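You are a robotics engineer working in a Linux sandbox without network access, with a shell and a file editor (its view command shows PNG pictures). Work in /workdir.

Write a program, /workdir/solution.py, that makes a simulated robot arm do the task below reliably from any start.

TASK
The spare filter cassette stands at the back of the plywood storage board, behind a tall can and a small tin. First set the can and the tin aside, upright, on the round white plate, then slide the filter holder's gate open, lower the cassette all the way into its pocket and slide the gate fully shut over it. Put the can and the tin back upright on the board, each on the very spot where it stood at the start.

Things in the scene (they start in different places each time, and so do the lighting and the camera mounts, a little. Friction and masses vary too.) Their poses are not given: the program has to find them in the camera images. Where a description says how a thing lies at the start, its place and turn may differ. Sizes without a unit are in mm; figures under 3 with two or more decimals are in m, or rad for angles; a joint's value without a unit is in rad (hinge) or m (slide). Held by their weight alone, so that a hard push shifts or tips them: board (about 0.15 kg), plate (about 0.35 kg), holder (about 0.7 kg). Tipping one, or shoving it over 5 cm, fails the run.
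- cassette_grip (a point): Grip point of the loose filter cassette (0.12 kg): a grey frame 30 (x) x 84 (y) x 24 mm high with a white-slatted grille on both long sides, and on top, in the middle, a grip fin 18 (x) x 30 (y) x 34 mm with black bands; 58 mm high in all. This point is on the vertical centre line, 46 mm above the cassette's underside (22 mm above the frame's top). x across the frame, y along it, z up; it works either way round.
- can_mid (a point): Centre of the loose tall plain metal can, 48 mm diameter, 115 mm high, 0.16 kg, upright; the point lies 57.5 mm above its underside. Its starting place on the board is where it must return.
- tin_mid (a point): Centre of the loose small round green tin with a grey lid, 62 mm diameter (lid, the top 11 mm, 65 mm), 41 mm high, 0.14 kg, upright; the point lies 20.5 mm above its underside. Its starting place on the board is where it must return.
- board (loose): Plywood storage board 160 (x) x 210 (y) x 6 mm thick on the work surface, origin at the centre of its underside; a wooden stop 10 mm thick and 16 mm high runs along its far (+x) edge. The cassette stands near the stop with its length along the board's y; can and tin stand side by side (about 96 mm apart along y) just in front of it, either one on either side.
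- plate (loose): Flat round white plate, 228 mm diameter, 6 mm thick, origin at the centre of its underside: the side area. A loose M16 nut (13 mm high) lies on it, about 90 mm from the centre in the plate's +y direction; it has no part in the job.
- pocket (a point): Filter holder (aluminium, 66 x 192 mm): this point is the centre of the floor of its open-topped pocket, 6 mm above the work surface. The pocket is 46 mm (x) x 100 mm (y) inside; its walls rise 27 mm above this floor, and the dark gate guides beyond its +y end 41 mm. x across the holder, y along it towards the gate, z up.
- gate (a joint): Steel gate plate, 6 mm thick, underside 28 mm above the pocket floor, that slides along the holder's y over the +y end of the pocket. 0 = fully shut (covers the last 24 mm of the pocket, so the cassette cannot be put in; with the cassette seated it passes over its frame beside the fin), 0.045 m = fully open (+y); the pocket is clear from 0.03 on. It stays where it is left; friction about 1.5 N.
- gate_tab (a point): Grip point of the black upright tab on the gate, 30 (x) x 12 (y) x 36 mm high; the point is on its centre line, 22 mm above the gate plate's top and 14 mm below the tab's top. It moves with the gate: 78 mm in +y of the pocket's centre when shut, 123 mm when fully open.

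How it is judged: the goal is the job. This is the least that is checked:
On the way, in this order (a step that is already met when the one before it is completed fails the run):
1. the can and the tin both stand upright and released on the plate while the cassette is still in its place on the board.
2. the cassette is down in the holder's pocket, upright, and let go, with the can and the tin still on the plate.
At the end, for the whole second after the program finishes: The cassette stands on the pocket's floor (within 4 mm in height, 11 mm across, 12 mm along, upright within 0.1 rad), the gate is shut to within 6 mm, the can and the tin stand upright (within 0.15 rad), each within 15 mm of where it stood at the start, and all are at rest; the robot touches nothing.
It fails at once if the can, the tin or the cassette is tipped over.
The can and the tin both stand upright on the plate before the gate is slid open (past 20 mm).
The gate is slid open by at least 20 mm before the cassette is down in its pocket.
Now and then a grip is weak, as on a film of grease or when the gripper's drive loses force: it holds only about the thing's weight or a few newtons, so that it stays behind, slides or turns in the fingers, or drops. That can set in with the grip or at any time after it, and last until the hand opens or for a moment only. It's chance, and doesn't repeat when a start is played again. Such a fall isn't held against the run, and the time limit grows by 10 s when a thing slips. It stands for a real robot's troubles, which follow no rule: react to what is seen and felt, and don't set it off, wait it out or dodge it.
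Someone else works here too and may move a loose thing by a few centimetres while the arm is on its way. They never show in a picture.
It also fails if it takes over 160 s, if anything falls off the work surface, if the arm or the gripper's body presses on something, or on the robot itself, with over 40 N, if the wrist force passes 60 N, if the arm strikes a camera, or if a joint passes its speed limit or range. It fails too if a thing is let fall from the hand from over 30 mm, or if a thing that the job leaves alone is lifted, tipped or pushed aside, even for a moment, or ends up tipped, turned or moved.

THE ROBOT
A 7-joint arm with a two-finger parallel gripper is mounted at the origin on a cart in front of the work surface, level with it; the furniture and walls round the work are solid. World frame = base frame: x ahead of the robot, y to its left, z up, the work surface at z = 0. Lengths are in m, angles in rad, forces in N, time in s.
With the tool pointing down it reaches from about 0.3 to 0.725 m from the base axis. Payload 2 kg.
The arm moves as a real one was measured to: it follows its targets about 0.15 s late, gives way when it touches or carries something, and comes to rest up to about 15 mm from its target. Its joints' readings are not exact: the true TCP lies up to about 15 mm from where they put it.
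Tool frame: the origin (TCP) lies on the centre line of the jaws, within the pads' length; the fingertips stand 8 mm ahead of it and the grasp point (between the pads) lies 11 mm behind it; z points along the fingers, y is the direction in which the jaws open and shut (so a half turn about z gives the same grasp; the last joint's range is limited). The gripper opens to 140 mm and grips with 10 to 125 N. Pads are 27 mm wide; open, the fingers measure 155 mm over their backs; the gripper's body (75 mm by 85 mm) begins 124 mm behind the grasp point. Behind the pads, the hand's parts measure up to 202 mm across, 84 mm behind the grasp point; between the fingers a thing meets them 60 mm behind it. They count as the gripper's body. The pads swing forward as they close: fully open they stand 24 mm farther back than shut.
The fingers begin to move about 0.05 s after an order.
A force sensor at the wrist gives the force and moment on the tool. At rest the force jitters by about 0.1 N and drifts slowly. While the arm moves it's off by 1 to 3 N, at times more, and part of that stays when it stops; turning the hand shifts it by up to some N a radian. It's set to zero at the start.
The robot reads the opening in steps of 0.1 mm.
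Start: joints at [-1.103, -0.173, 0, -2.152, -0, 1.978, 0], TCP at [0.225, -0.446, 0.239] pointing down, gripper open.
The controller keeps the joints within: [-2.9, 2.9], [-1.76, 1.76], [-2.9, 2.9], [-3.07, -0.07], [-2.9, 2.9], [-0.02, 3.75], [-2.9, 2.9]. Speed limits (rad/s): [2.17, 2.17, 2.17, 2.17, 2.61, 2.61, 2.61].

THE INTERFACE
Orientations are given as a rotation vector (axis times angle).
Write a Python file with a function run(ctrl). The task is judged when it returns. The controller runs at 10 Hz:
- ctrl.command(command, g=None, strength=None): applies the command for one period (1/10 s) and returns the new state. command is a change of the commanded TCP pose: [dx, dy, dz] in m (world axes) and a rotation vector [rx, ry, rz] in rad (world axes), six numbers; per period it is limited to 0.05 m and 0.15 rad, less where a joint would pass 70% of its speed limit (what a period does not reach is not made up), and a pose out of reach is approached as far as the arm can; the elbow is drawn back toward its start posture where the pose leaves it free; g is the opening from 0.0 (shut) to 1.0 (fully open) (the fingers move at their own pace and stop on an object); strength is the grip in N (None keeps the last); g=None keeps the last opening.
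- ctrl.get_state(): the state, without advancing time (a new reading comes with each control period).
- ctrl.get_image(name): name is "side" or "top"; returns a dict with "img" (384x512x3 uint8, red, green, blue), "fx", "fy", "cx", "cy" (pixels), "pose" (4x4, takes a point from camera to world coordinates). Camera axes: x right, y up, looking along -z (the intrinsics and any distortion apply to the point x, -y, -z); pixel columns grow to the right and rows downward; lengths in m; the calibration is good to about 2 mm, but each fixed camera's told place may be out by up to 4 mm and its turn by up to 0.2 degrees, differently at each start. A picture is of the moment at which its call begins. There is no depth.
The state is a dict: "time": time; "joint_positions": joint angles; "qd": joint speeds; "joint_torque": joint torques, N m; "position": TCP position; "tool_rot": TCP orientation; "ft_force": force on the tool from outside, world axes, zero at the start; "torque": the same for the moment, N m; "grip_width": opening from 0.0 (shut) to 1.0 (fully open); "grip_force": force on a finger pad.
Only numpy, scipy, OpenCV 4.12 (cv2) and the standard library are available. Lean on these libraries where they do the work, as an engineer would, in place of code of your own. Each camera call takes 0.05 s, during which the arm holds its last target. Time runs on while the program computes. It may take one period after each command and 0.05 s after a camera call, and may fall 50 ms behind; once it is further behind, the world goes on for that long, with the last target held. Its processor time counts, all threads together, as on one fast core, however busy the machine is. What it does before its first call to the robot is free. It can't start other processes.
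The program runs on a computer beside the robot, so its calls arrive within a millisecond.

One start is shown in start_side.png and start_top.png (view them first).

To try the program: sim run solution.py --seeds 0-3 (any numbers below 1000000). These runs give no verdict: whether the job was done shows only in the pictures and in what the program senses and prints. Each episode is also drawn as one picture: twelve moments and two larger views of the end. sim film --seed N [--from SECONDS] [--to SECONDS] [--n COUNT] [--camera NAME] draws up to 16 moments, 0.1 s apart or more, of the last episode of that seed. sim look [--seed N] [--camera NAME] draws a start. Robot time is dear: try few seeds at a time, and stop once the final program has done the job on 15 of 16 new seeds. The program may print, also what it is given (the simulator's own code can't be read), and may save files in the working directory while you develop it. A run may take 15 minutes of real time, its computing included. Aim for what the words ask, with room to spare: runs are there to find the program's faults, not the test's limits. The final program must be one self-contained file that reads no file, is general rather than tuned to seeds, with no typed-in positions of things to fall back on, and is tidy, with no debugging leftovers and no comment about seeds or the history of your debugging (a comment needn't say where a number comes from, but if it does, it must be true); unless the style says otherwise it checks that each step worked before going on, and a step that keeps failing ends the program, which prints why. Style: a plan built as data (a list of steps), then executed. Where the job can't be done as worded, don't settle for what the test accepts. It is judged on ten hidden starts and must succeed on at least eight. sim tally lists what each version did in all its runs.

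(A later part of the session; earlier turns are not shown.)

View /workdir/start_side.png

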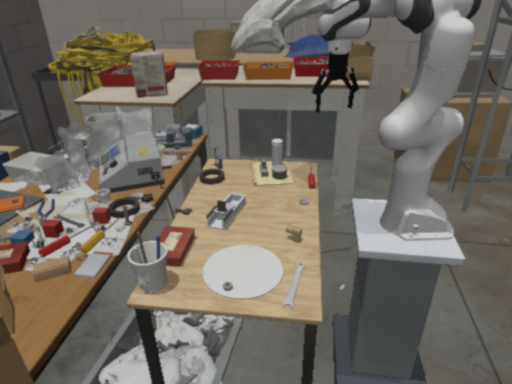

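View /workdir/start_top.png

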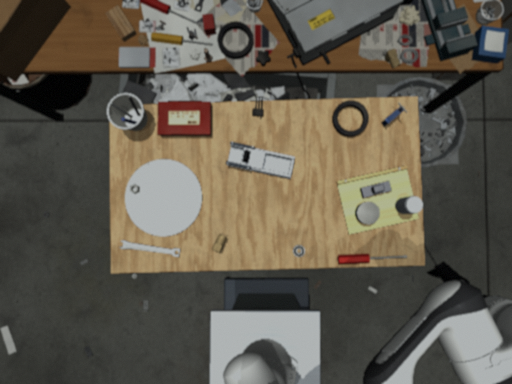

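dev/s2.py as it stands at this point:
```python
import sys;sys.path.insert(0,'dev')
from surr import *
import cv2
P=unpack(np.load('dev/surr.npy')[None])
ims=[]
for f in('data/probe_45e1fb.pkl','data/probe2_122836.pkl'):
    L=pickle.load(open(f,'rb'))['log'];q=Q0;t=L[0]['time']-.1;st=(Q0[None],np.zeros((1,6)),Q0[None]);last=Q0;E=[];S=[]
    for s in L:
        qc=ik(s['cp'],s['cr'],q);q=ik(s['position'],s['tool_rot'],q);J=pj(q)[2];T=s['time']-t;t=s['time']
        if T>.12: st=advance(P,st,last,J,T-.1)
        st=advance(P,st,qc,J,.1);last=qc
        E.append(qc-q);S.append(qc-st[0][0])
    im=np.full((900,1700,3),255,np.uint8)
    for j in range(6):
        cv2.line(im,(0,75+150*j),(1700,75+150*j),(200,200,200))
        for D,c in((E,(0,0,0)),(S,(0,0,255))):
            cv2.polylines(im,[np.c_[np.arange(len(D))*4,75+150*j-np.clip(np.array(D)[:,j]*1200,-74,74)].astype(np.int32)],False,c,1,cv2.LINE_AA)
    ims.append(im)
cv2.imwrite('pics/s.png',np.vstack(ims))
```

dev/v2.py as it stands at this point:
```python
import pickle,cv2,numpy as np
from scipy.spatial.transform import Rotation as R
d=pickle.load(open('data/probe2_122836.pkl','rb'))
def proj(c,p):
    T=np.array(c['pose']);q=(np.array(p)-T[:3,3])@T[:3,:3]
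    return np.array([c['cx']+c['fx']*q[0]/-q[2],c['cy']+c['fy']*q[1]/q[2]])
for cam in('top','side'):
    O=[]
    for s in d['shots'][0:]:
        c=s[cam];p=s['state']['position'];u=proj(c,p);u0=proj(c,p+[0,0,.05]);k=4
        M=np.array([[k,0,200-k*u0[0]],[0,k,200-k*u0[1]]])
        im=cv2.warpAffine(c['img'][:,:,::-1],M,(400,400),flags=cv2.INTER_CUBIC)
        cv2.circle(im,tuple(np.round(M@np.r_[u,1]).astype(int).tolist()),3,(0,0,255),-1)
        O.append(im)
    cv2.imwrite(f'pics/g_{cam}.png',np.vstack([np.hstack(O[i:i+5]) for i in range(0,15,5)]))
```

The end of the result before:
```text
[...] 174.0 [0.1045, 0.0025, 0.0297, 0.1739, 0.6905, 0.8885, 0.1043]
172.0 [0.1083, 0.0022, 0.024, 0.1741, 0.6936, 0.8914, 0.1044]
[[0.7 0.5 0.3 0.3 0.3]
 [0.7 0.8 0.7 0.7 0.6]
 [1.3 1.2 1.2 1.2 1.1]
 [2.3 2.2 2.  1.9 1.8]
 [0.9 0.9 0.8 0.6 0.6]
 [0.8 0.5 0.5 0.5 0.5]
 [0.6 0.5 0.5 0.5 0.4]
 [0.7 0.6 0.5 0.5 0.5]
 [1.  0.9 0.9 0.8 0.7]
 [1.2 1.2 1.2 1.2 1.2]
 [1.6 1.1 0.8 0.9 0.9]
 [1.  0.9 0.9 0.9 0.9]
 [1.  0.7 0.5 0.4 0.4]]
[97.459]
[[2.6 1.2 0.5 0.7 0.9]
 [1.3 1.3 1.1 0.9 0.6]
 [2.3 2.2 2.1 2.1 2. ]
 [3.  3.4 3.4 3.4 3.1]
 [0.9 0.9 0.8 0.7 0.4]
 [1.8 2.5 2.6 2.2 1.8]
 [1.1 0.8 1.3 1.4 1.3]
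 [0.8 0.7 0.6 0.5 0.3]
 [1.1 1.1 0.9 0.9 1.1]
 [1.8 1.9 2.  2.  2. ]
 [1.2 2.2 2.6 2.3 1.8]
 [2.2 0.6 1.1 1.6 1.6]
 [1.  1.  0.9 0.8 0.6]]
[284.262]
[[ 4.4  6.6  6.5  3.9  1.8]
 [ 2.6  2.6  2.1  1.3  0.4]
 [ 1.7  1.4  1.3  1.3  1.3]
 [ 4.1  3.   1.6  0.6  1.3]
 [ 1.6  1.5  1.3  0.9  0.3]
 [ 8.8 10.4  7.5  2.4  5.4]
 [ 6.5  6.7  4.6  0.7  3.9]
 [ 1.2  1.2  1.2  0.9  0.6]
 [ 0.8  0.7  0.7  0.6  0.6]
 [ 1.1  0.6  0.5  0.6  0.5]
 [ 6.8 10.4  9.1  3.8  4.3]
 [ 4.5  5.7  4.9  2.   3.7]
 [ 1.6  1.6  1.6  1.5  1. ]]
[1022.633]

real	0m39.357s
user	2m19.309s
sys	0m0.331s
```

```bash
cd /workdir; cat > dev/vis.py <<'E'
import cv2
import numpy as np
from scipy.optimize import least_squares
from scipy.spatial.transform import Rotation

MM = 1e-3
TABLE = ((0.30, 0.75), (-0.48, 0.48))
DH = [(0, .333, 0), (0, 0, -1), (0, .316, 1), (.0825, 0, 1), (-.0825, .384, -1), (0, 0, 1), (.088, 0, 1)]
TOOL_LENGTH = 0.34287

def link_frames(q):
    frame, frames = np.eye(4), []
    for (a, d, twist), angle in zip(DH, q):
        ct, c, s = 1 - abs(twist), np.cos(angle), np.sin(angle)
        frame = frame @ np.array([[c, -s, 0, a], [s * ct, c * ct, -twist, -d * twist],
                                  [s * twist, c * twist, ct, d * ct], [0, 0, 0, 1]])
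        frames.append(frame)
    return frames

def tool_frame(q):
    frame = link_frames(q)[-1]
    frame[:3, 3] += TOOL_LENGTH * frame[:3, 2]
    return frame

class Camera:
    def __init__(self, shot):
        self.focal = np.array([shot["fx"], shot["fy"]])
        self.centre = np.array([shot["cx"], shot["cy"]])
        self.told = np.array(shot["pose"], float)
        self.correct(np.zeros(6))
    def correct(self, error):
        self.place = self.told[:3, 3] + error[:3]
        self.axes = cv2.Rodrigues(error[3:])[0] @ self.told[:3, :3] * (1, -1, -1)
    def project(self, points):
        local = (points - self.place) @ self.axes
        return self.centre + self.focal * local[..., :2] / local[..., 2:]

def sample(image, pixels):
    flat = np.ascontiguousarray(pixels.reshape(len(pixels), -1, 2), np.float32)
    out = cv2.remap(image, flat, None, cv2.INTER_LINEAR, borderMode=cv2.BORDER_REPLICATE)
    return out.reshape(pixels.shape[:-1] + image.shape[2:])
E
cat > dev/t1.py <<'E'
import sys;sys.path.insert(0,'dev')
from vis import *
import pickle,glob
H=[];C=[]
for f in sorted(glob.glob('data/start_*.pkl')):
    d=pickle.load(open(f,'rb'));cam=Camera(d['top'][0]);im=d['top'][0]['img'].astype(np.float32)
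    c=(im[...,0]-im[...,2])/(im.sum(2)+30)
    xs=np.arange(.26,.8,.002);ys=np.arange(-.52,.52,.002)
    def grid(z): return np.stack(np.broadcast_arrays(xs[:,None],ys[None],z),-1)
    w=np.median(sample(c,cam.project(grid(0.)))[40:-40,60:-60]);g=np.clip(1.5-2*c/w,0,1)
    out=[]
    for L,W,z,lst in((.192,.066,.028,H),(.084,.03,.025,C)):
        G=sample(g,cam.project(grid(z)));best=(0,)
        u,v=np.mgrid[-60:61,-60:61]*.002
        for a in np.arange(-.7,.7,.02):
            x=np.cos(a)*u+np.sin(a)*v;y=-np.sin(a)*u+np.cos(a)*v;dd=np.maximum(abs(x)-W/2,abs(y)-L/2)
            i=dd<0;o=(dd>.002)&(dd<.01);k=(i/i.sum()-o/o.sum()).astype(np.float32)
            s=cv2.filter2D(G,-1,k,borderType=cv2.BORDER_REPLICATE);j=np.unravel_index(s.argmax(),s.shape)
            if s[j]>best[0]: best=(s[j],xs[j[0]],ys[j[1]],a)
        out.append(np.round(best,3));_,x,y,a=best
        u,v=np.mgrid[100:-100:-1,240:-240:-1]*.0005
        P=np.stack([x+np.cos(a)*u-np.sin(a)*v,y+np.sin(a)*u+np.cos(a)*v,0*u+.033],-1)
        lst.append(cv2.remap(im[...,::-1].copy(),cam.project(P).astype(np.float32),None,cv2.INTER_CUBIC))
    print(f,w.round(3),*out)
cv2.imwrite('pics/a.png',np.vstack([np.hstack(X[i:i+4]) for X in(H,C) for i in range(0,16,4)]))
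E
python3 dev/t1.py
```

View /workdir/pics/a.png

```text
data/start_122836.pkl 0.135 [0.95  0.408 0.326 0.   ] [ 0.943  0.594 -0.04  -0.46 ]
data/start_16d799.pkl 0.134 [0.927 0.502 0.256 0.16 ] [ 0.926  0.61  -0.02  -0.46 ]
data/start_3a3775.pkl 0.126 [0.916 0.578 0.014 0.14 ] [ 0.918  0.56  -0.31  -0.28 ]
data/start_3d4ee8.pkl 0.143 [ 0.94   0.454  0.286 -0.14 ] [ 0.823  0.53  -0.284 -0.32 ]
data/start_45e1fb.pkl 0.148 [0.946 0.59  0.012 0.   ] [ 0.94   0.484  0.308 -0.14 ]
data/start_4a7d31.pkl 0.126 [0.914 0.516 0.29  0.16 ] [ 0.954  0.512 -0.29   0.22 ]
data/start_5c8368.pkl 0.135 [ 0.953  0.588  0.012 -0.12 ] [ 0.943  0.57  -0.226 -0.1  ]
data/start_90043f.pkl 0.153 [ 0.944  0.512  0.3   -0.12 ] [ 0.893  0.598  0.006 -0.22 ]
data/start_95ddfc.pkl 0.137 [ 0.94   0.554  0.058 -0.22 ] [0.772 0.508 0.324 0.4  ]
data/start_b26cec.pkl 0.127 [0.944 0.562 0.01  0.   ] [ 0.888  0.568 -0.224 -0.06 ]
data/start_beed2e.pkl 0.129 [0.968 0.526 0.088 0.   ] [ 0.944  0.522  0.322 -0.04 ]
data/start_d6fdb2.pkl 0.136 [ 0.925  0.58  -0.096 -0.22 ] [ 0.938  0.47  -0.338 -0.06 ]
data/start_e06492.pkl 0.135 [ 0.938  0.566  0.008 -0.1  ] [ 0.918  0.514 -0.324 -0.54 ]
data/start_e8fa86.pkl 0.132 [ 0.958  0.478 -0.276 -0.02 ] [ 0.94   0.584 -0.008 -0.22 ]
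data/start_f816fe.pkl 0.133 [ 0.959  0.524 -0.092 -0.26 ] [ 0.924  0.476 -0.326  0.   ]
data/start_ffe44b.pkl 0.139 [ 0.938  0.456 -0.296 -0.18 ] [ 0.917  0.532 -0.028 -0.46 ]
[ WARN:0@57.032] global loadsave.cpp:1063 imwrite_ Unsupported depth image for selected encoder is fallbacked to CV_8U.
```

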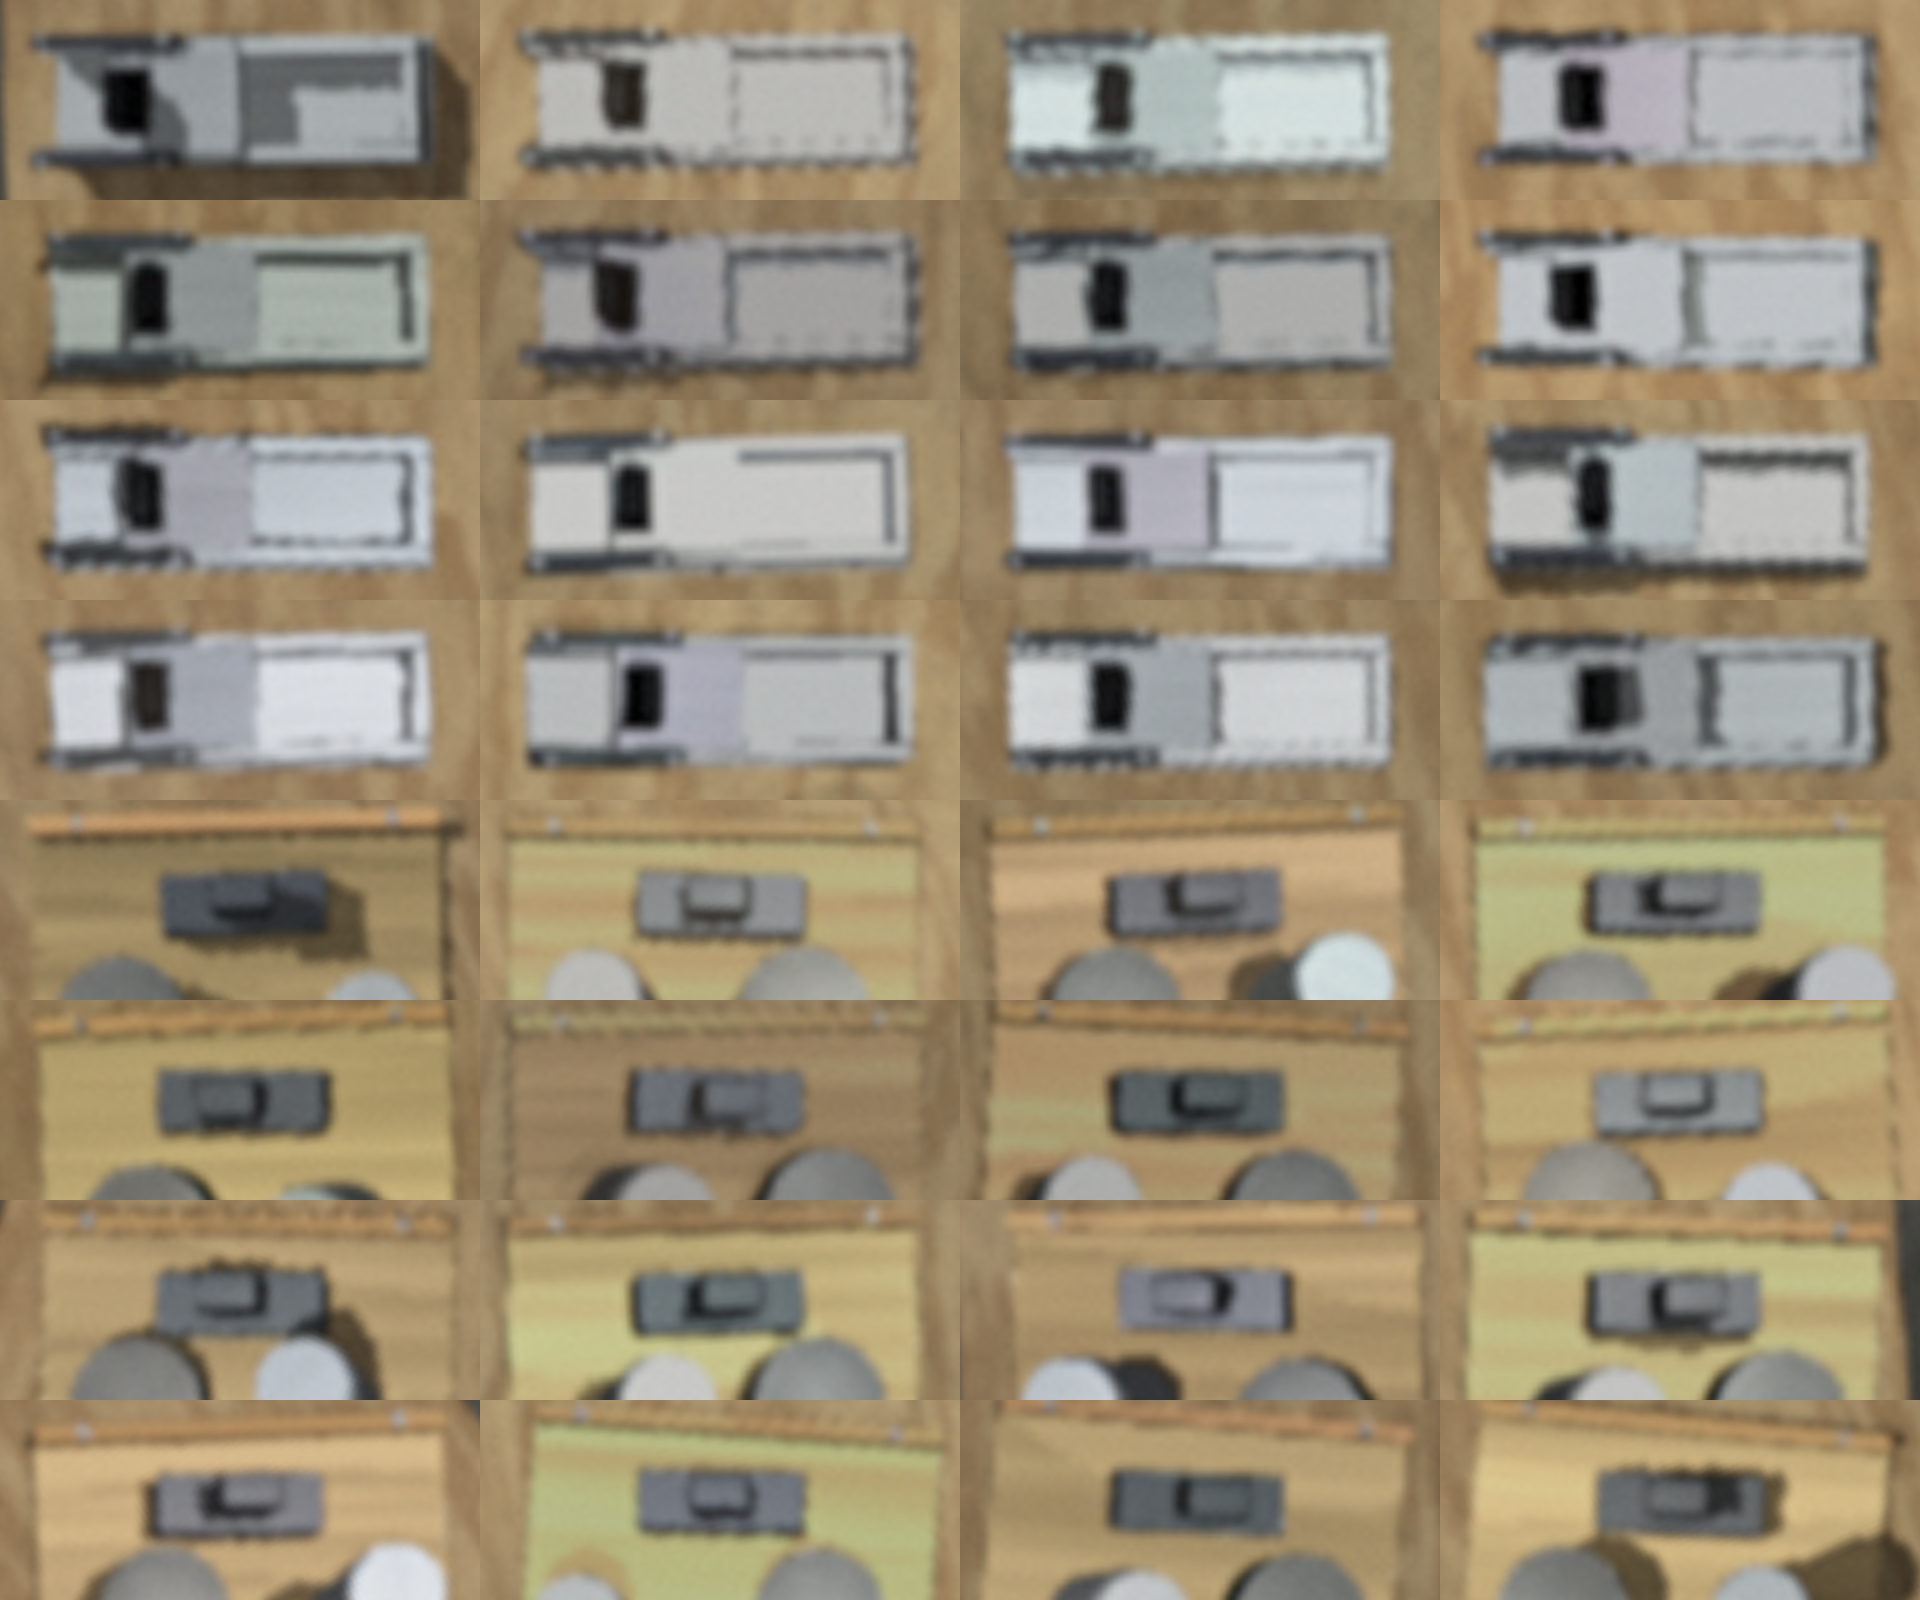

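```bash
cd /workdir; cat >> dev/vis.py <<'E'

def box(x, y, z):
    return np.array([(a, b, c) for a in x for b in y for c in z]) * MM

def cylinder(radius, z, sides=32):
    turn = np.arange(sides) * 2 * np.pi / sides
    return np.array([(radius * np.cos(t), radius * np.sin(t), h) for h in z for t in turn]) * MM

def bar(start, end, thickness, width):
    along = np.subtract(end, start) / np.linalg.norm(np.subtract(end, start))
    across = np.array([-along[1], along[0]]) * thickness / 2
    return np.array([(x, *(np.add(p, s * across))) for x in (-width / 2, width / 2) for p in (start, end) for s in (-1, 1)]) * MM

HP=dict(t0=-5.,tip=8.,padt=6.,padw=27.,backt=11.,backz=35.,jy=17.7,jz=70.,inw=36.,int_=10.,outt=11.,outw=27.,oy=18.,oz=-5.,kl=32.,ka=-.1,bodyr=39.,bodyz=-135.,heel=6.,py=12.7)
def hand_parts(opening,P=HP):
    gap = 70 * opening
    s0=(P['jy']-P['py'])/100; s=s0+gap/100; s0=P['t0']/100; s=s0+gap/100
    tip = P['tip'] - 100*(np.sqrt(1-s0*s0)-np.sqrt(1-s*s))
    joint=np.array([gap+P['jy'],tip-P['jz']]); pivot=joint-100*np.array([s,np.sqrt(1-s*s)])
    heel=joint+(P['oy'],P['oz'])
    a=np.arcsin(s)+P['ka']
    knuckle=pivot+(18,-6.5)+P['kl']*np.array([np.cos(a),-np.sin(a)])
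    w=P['padw']/2
    finger=[box((-w,w),(gap,gap+P['padt']),(tip-65,tip)),
            box((-w,w),(gap,gap+P['backt']),(tip-65,tip-P['backz'])),
            bar(joint-(P['jy']-2,0)*np.ones(2)*(1,0), heel+(P['heel'],0),12,P['outw']),
            bar(pivot,joint,P['int_'],P['inw']), bar(knuckle,heel,P['outt'],P['outw'])]
    return finger+[p*(1,-1,1) for p in finger]

def placed(parts, frame):
    return [p @ frame[:3, :3].T + frame[:3, 3] for p in parts]

def outline(camera, parts):
    hulls, points, normals, owner = [], [], [], []
    for index, part in enumerate(parts):
        pixels = camera.project(part)
        ring = cv2.convexHull(pixels.astype(np.float32), returnPoints=False)[:, 0]
        corner, side = pixels[ring], pixels[np.roll(ring, -1)] - pixels[ring]
        length = np.linalg.norm(side, axis=1) + 1e-9
        outward = side[:, ::-1] * (1, -1) / length[:, None]
        hulls.append((outward, (outward * corner).sum(1)))
        ends = np.cumsum(length)
        stations = np.arange(0.5, ends[-1], max(1.0, ends[-1] / 120))
        edge = np.searchsorted(ends, stations)
        share = ((ends[edge] - stations) / length[edge])[:, None]
        points.append(share * part[ring[edge]] + (1 - share) * part[np.roll(ring, -1)[edge]])
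        normals.append(outward[edge])
    points, normals = np.vstack(points), np.vstack(normals)
    outside = camera.project(points)[:, None] + normals[:, None] * np.array([0.3, 1.5])[:, None]
    free = np.all([(outside @ n.T > d).any(2).all(1) for n, d in hulls], axis=0)
    return points[free], normals[free]

def arm_mask(camera, q, shape=(384,512), hand=True):
    f = link_frames(q)
    at = lambda j, x=0, y=0, z=0: (f[j] @ (x, y, z, 1))[:3]
    links = [(at(0, z=-.33), at(0), .10), (at(1), at(2), .085), (at(2), at(3), .095), (at(3), at(4), .07),
             (at(4, y=.075, z=-.14), at(4, y=.075), .05), (at(5, z=-.01), at(6), .062), (at(6, z=-.05), at(6, z=.10), .053),
             (at(6, z=.085), at(6, .045, .045, .085), .04), (at(6, z=.10), at(6, z=.175), .047)]
    mask = np.zeros(shape, np.uint8)
    for a, b, radius in links:
        turn=cylinder(radius/MM,[0],12) @ camera.axes.T
        pixels = camera.project(np.vstack([a + turn, b + turn]))
        cv2.fillConvexPoly(mask, cv2.convexHull(pixels.round().astype(np.int32)), 1)
    return mask

def gradients(channels):
    return np.dstack([cv2.Sobel(channels, cv2.CV_32F, dx, 1 - dx, scale=1 / 8) for dx in (1, 0)])

def response(grad, pixels, normals, signed):
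    g = sample(grad, pixels)
    g = g.reshape(g.shape[:-1] + (2, -1))
    across = np.einsum("nkic,ni->nkc", g, normals)
    return np.maximum(across[..., 0], 0) if signed else np.linalg.norm(across, axis=2)

def edge_offsets(grad, pixels, normals, signed, floor):
    steps = np.arange(-2, 3.)
    r = response(grad, pixels[:, None] + steps[:, None] * normals[:, None], normals, signed)
    peak = 1 + np.argmax(r[:, 1:-1], axis=1)
    before, top, after = (r[np.arange(len(r)), peak + k] for k in (-1, 0, 1))
    real = (top >= before) & (top >= after)
    offset = steps[peak] + real * 0.5 * (after - before) / np.maximum(2 * top - before - after, 1e-6)
    return offset, real * top ** 2 / (top ** 2 + floor ** 2)

def hand_sighting(camera, img, q, frame, opening, P=HP, reach=8, start=(0,0)):
    points, normals = outline(camera, placed(hand_parts(opening,P), frame))
    pixels = camera.project(points)
    seen = sample(arm_mask(camera, q), pixels) == 0
    pixels, normals, points = pixels[seen], normals[seen], points[seen]
    if len(pixels) < 30: return None
    value = img.max(2).astype(np.float32)
    grad = gradients(np.sqrt(value+40))
    shifts = np.mgrid[-reach:reach + 1, -reach:reach + 1].reshape(2, -1).T+np.array(start)
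    r = response(grad, pixels[:, None] + shifts, normals, True)
    score = (r / (r + .5)).mean(0)
    shift = shifts[score.argmax()].astype(float)
    for _ in range(4):
        offset, weight = edge_offsets(grad, pixels + shift, normals, True, .3)
        weight = weight / (1 + (offset / .6) ** 2)
        info = (normals.T * weight) @ normals
        shift += np.linalg.solve(info + .1 * np.eye(2), normals.T @ (weight * offset))
    return dict(shift=shift,info=info,q=weight.mean(),pixels=pixels,normals=normals,offset=offset,weight=weight,anchor=points.mean(0),grad=grad)
E
cat > dev/t2.py <<'E'
import sys;sys.path.insert(0,'dev')
from vis import *
import pickle,glob,json,os
if os.path.exists('dev/hp.json'): HP.update(json.load(open('dev/hp.json')))
O=[]
for f,cn,idx in (('probe_45e1fb','side',[4,6,8,12,13,14,15,16,17,18]),('probe2_122836','side',[0,3,4,7,11]),('probe2_122836','top',[3,4,5,8,9,10,11,12,13,14])):
    d=pickle.load(open(f'data/{f}.pkl','rb'))
    for i in idx:
        s=d['shots'][i];cam=Camera(s[cn]);q=s['state']['joint_positions'];T=tool_frame(q)
        h=hand_sighting(cam,s[cn]['img'],q,T,s['state']['grip_width'])
        u0=cam.project(T[:3,3]-.07*T[:3,2]);k=5 if cn=='side' else 3
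        M=np.array([[k,0,200-k*u0[0]],[0,k,200-k*u0[1]]])
        im=cv2.warpAffine(s[cn]['img'][:,:,::-1],M,(400,400),flags=cv2.INTER_CUBIC)
        m=cv2.warpAffine(arm_mask(cam,q),M,(400,400));cv2.drawContours(im,cv2.findContours(m,0,1)[0],-1,(255,0,0))
        if h:
            for p,w in zip(h['pixels']+h['shift'],h['weight']): cv2.circle(im,tuple((M@np.r_[p,1]).round().astype(int).tolist()),1,(0,int(255*w),int(255*(1-w))),-1)
            cv2.putText(im,'%.1f %.1f q%.2f'%(*h['shift'],h['q']),(5,390),0,.6,(0,255,255),2)
        O.append(im)
cv2.imwrite('pics/a.png',np.vstack([np.hstack(O[i:i+5]) for i in range(0,25,5)]))
E
python3 dev/t2.py
```

View /workdir/pics/a.png

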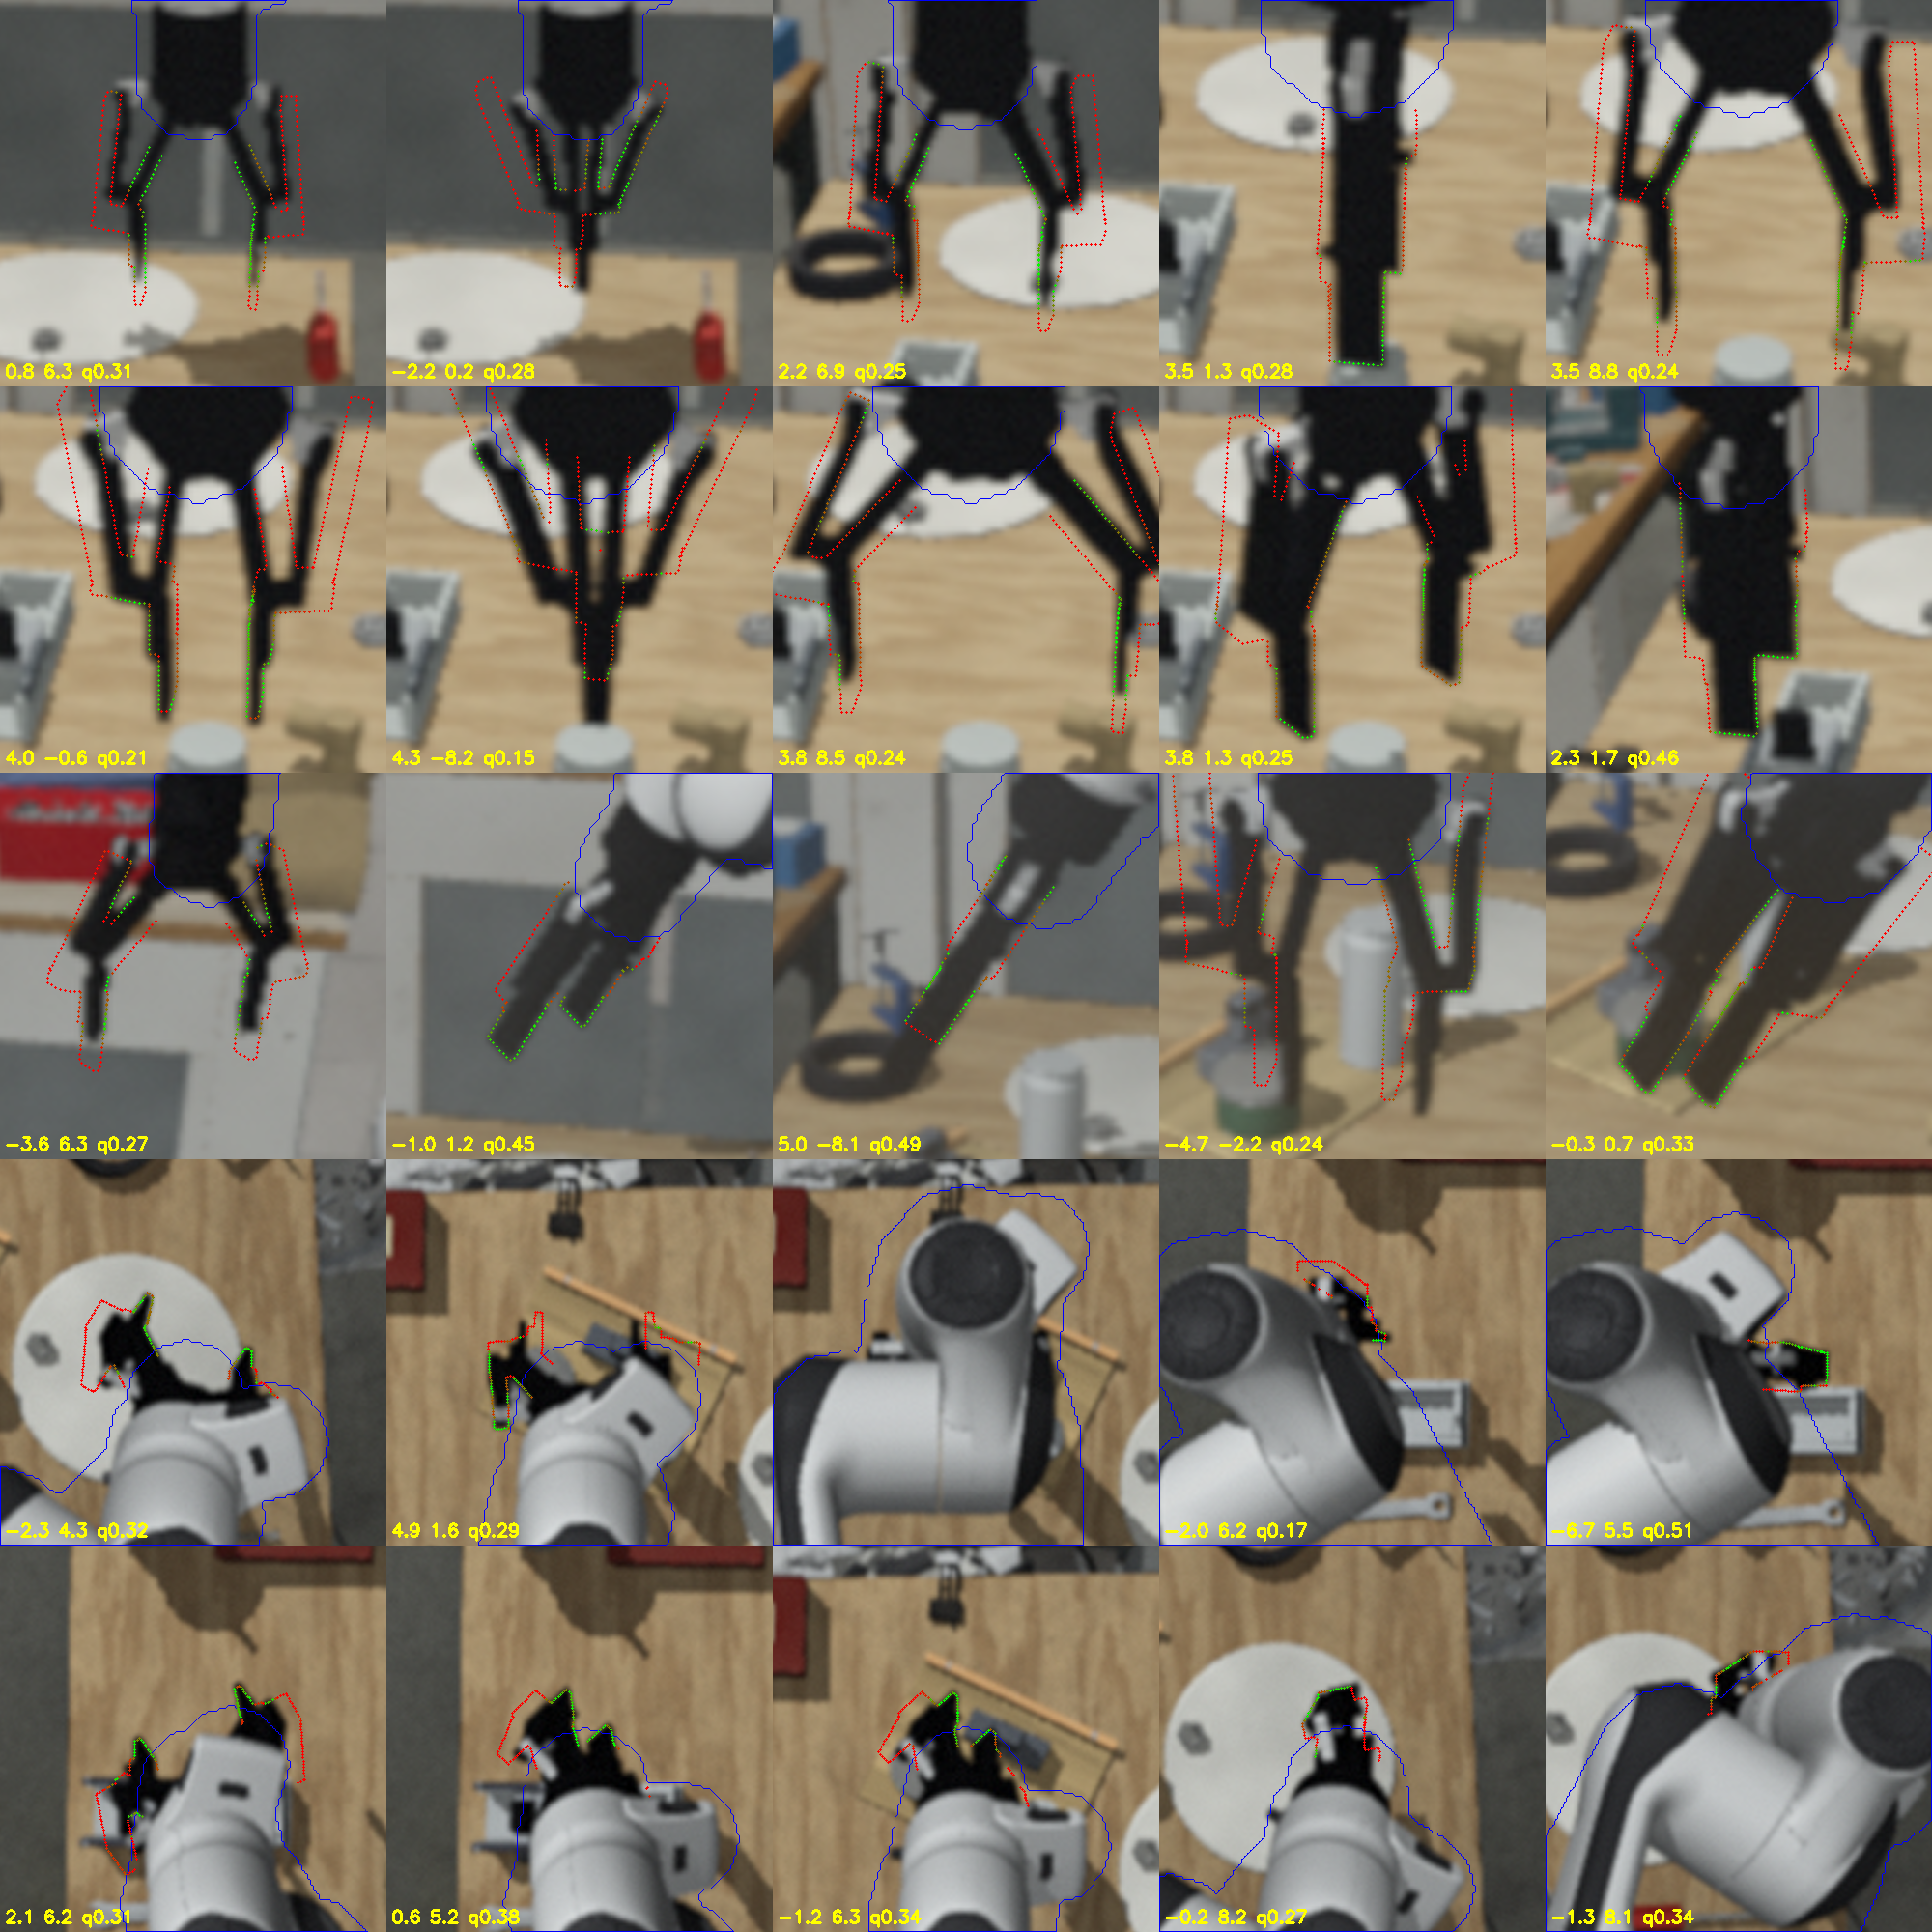

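```bash
cd /workdir; cat > dev/t3.py <<'E'
import sys;sys.path.insert(0,'dev')
from vis import *
import pickle,glob,json,os
from multiprocessing import Pool
HP.update(jy=7.7,padt=5,backt=10,heel=4,kl=30,inw=34)
D=[]
for f in('probe_45e1fb','probe2_122836','probe2_e06492'):
    for s in pickle.load(open(f'data/{f}.pkl','rb'))['shots']:
        q=s['state']['joint_positions'];T=tool_frame(q)
        for cn in('side','top'):
            if cn=='top' and T[2,2]<-.95: continue
            D.append((Camera(s[cn]),s[cn]['img'],q,T,s['state']['grip_width']))
def refit(): return [hand_sighting(*d) for d in D]
M=[arm_mask(d[0],d[2]) for d in D]
def score(P,Hs):
    tot=[]
    for d,h,m in zip(D,Hs,M):
        if not h or h['q']<.3: continue
        p,n=outline(d[0],placed(hand_parts(d[4],P),d[3]));u=d[0].project(p);k=sample(m,u)==0
        o,w=edge_offsets(h['grad'],u[k]+h['shift'],n[k],True,.3);tot.append(np.mean(w/(1+(o/.7)**2)))
    return np.mean(tot)
def job(a): return score({**HP,a[0]:a[1]},Hs)
keys=dict(t0=1,padt=1,backt=1,backz=3,jy=1,jz=1.5,inw=2,int_=1.5,outt=1.5,outw=2,oy=1,oz=2,kl=1.5,ka=.1,heel=1.5)
for it in range(5):
    Hs=refit();print(it,np.mean([h['q'] for h in Hs if h]),flush=True)
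    for k,s in keys.items():
        c=[HP[k]+s*j*(1 if it<3 else .5) for j in(-2,-1,0,1,2)]
        with Pool(4) as p: r=p.map(job,[(k,v) for v in c])
        HP[k]=c[int(np.argmax(r))]
    print(HP)
json.dump(HP,open('dev/hp.json','w'))
E
time OMP_NUM_THREADS=1 python3 dev/t3.py; python3 dev/t2.py
```

View /workdir/pics/a.png

```text
0 0.45521175391300944
{'t0': -3.0, 'tip': 8.0, 'padt': 7, 'padw': 27.0, 'backt': 10, 'backz': 29.0, 'jy': 6.7, 'jz': 71.5, 'inw': 30, 'int_': 8.5, 'outt': 8.0, 'outw': 23.0, 'oy': 18.0, 'oz': -3.0, 'kl': 30.0, 'ka': -0.30000000000000004, 'bodyr': 39.0, 'bodyz': -135.0, 'heel': 4.0, 'py': 12.7}
1 0.5534829023651934
{'t0': -3.0, 'tip': 8.0, 'padt': 7, 'padw': 27.0, 'backt': 10, 'backz': 35.0, 'jy': 6.7, 'jz': 71.5, 'inw': 26, 'int_': 8.5, 'outt': 9.5, 'outw': 21.0, 'oy': 18.0, 'oz': -3.0, 'kl': 28.5, 'ka': -0.5, 'bodyr': 39.0, 'bodyz': -135.0, 'heel': 4.0, 'py': 12.7}
2 0.5884991459603532
{'t0': -4.0, 'tip': 8.0, 'padt': 6, 'padw': 27.0, 'backt': 11, 'backz': 41.0, 'jy': 6.7, 'jz': 71.5, 'inw': 26, 'int_': 8.5, 'outt': 9.5, 'outw': 21.0, 'oy': 18.0, 'oz': -3.0, 'kl': 28.5, 'ka': -0.6, 'bodyr': 39.0, 'bodyz': -135.0, 'heel': 4.0, 'py': 12.7}
3 0.5970983442295101
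{'t0': -5.0, 'tip': 8.0, 'padt': 6.5, 'padw': 27.0, 'backt': 11.0, 'backz': 41.0, 'jy': 6.7, 'jz': 71.5, 'inw': 26.0, 'int_': 8.5, 'outt': 9.5, 'outw': 20.0, 'oy': 18.0, 'oz': -5.0, 'kl': 28.5, 'ka': -0.65, 'bodyr': 39.0, 'bodyz': -135.0, 'heel': 3.25, 'py': 12.7}
4 0.6068905861650719
{'t0': -5.5, 'tip': 8.0, 'padt': 6.5, 'padw': 27.0, 'backt': 11.0, 'backz': 41.0, 'jy': 6.7, 'jz': 71.5, 'inw': 25.0, 'int_': 9.25, 'outt': 9.5, 'outw': 20.0, 'oy': 18.0, 'oz': -6.0, 'kl': 28.5, 'ka': -0.7000000000000001, 'bodyr': 39.0, 'bodyz': -135.0, 'heel': 3.25, 'py': 12.7}

real	0m54.979s
user	1m49.991s
sys	0m9.691s
```

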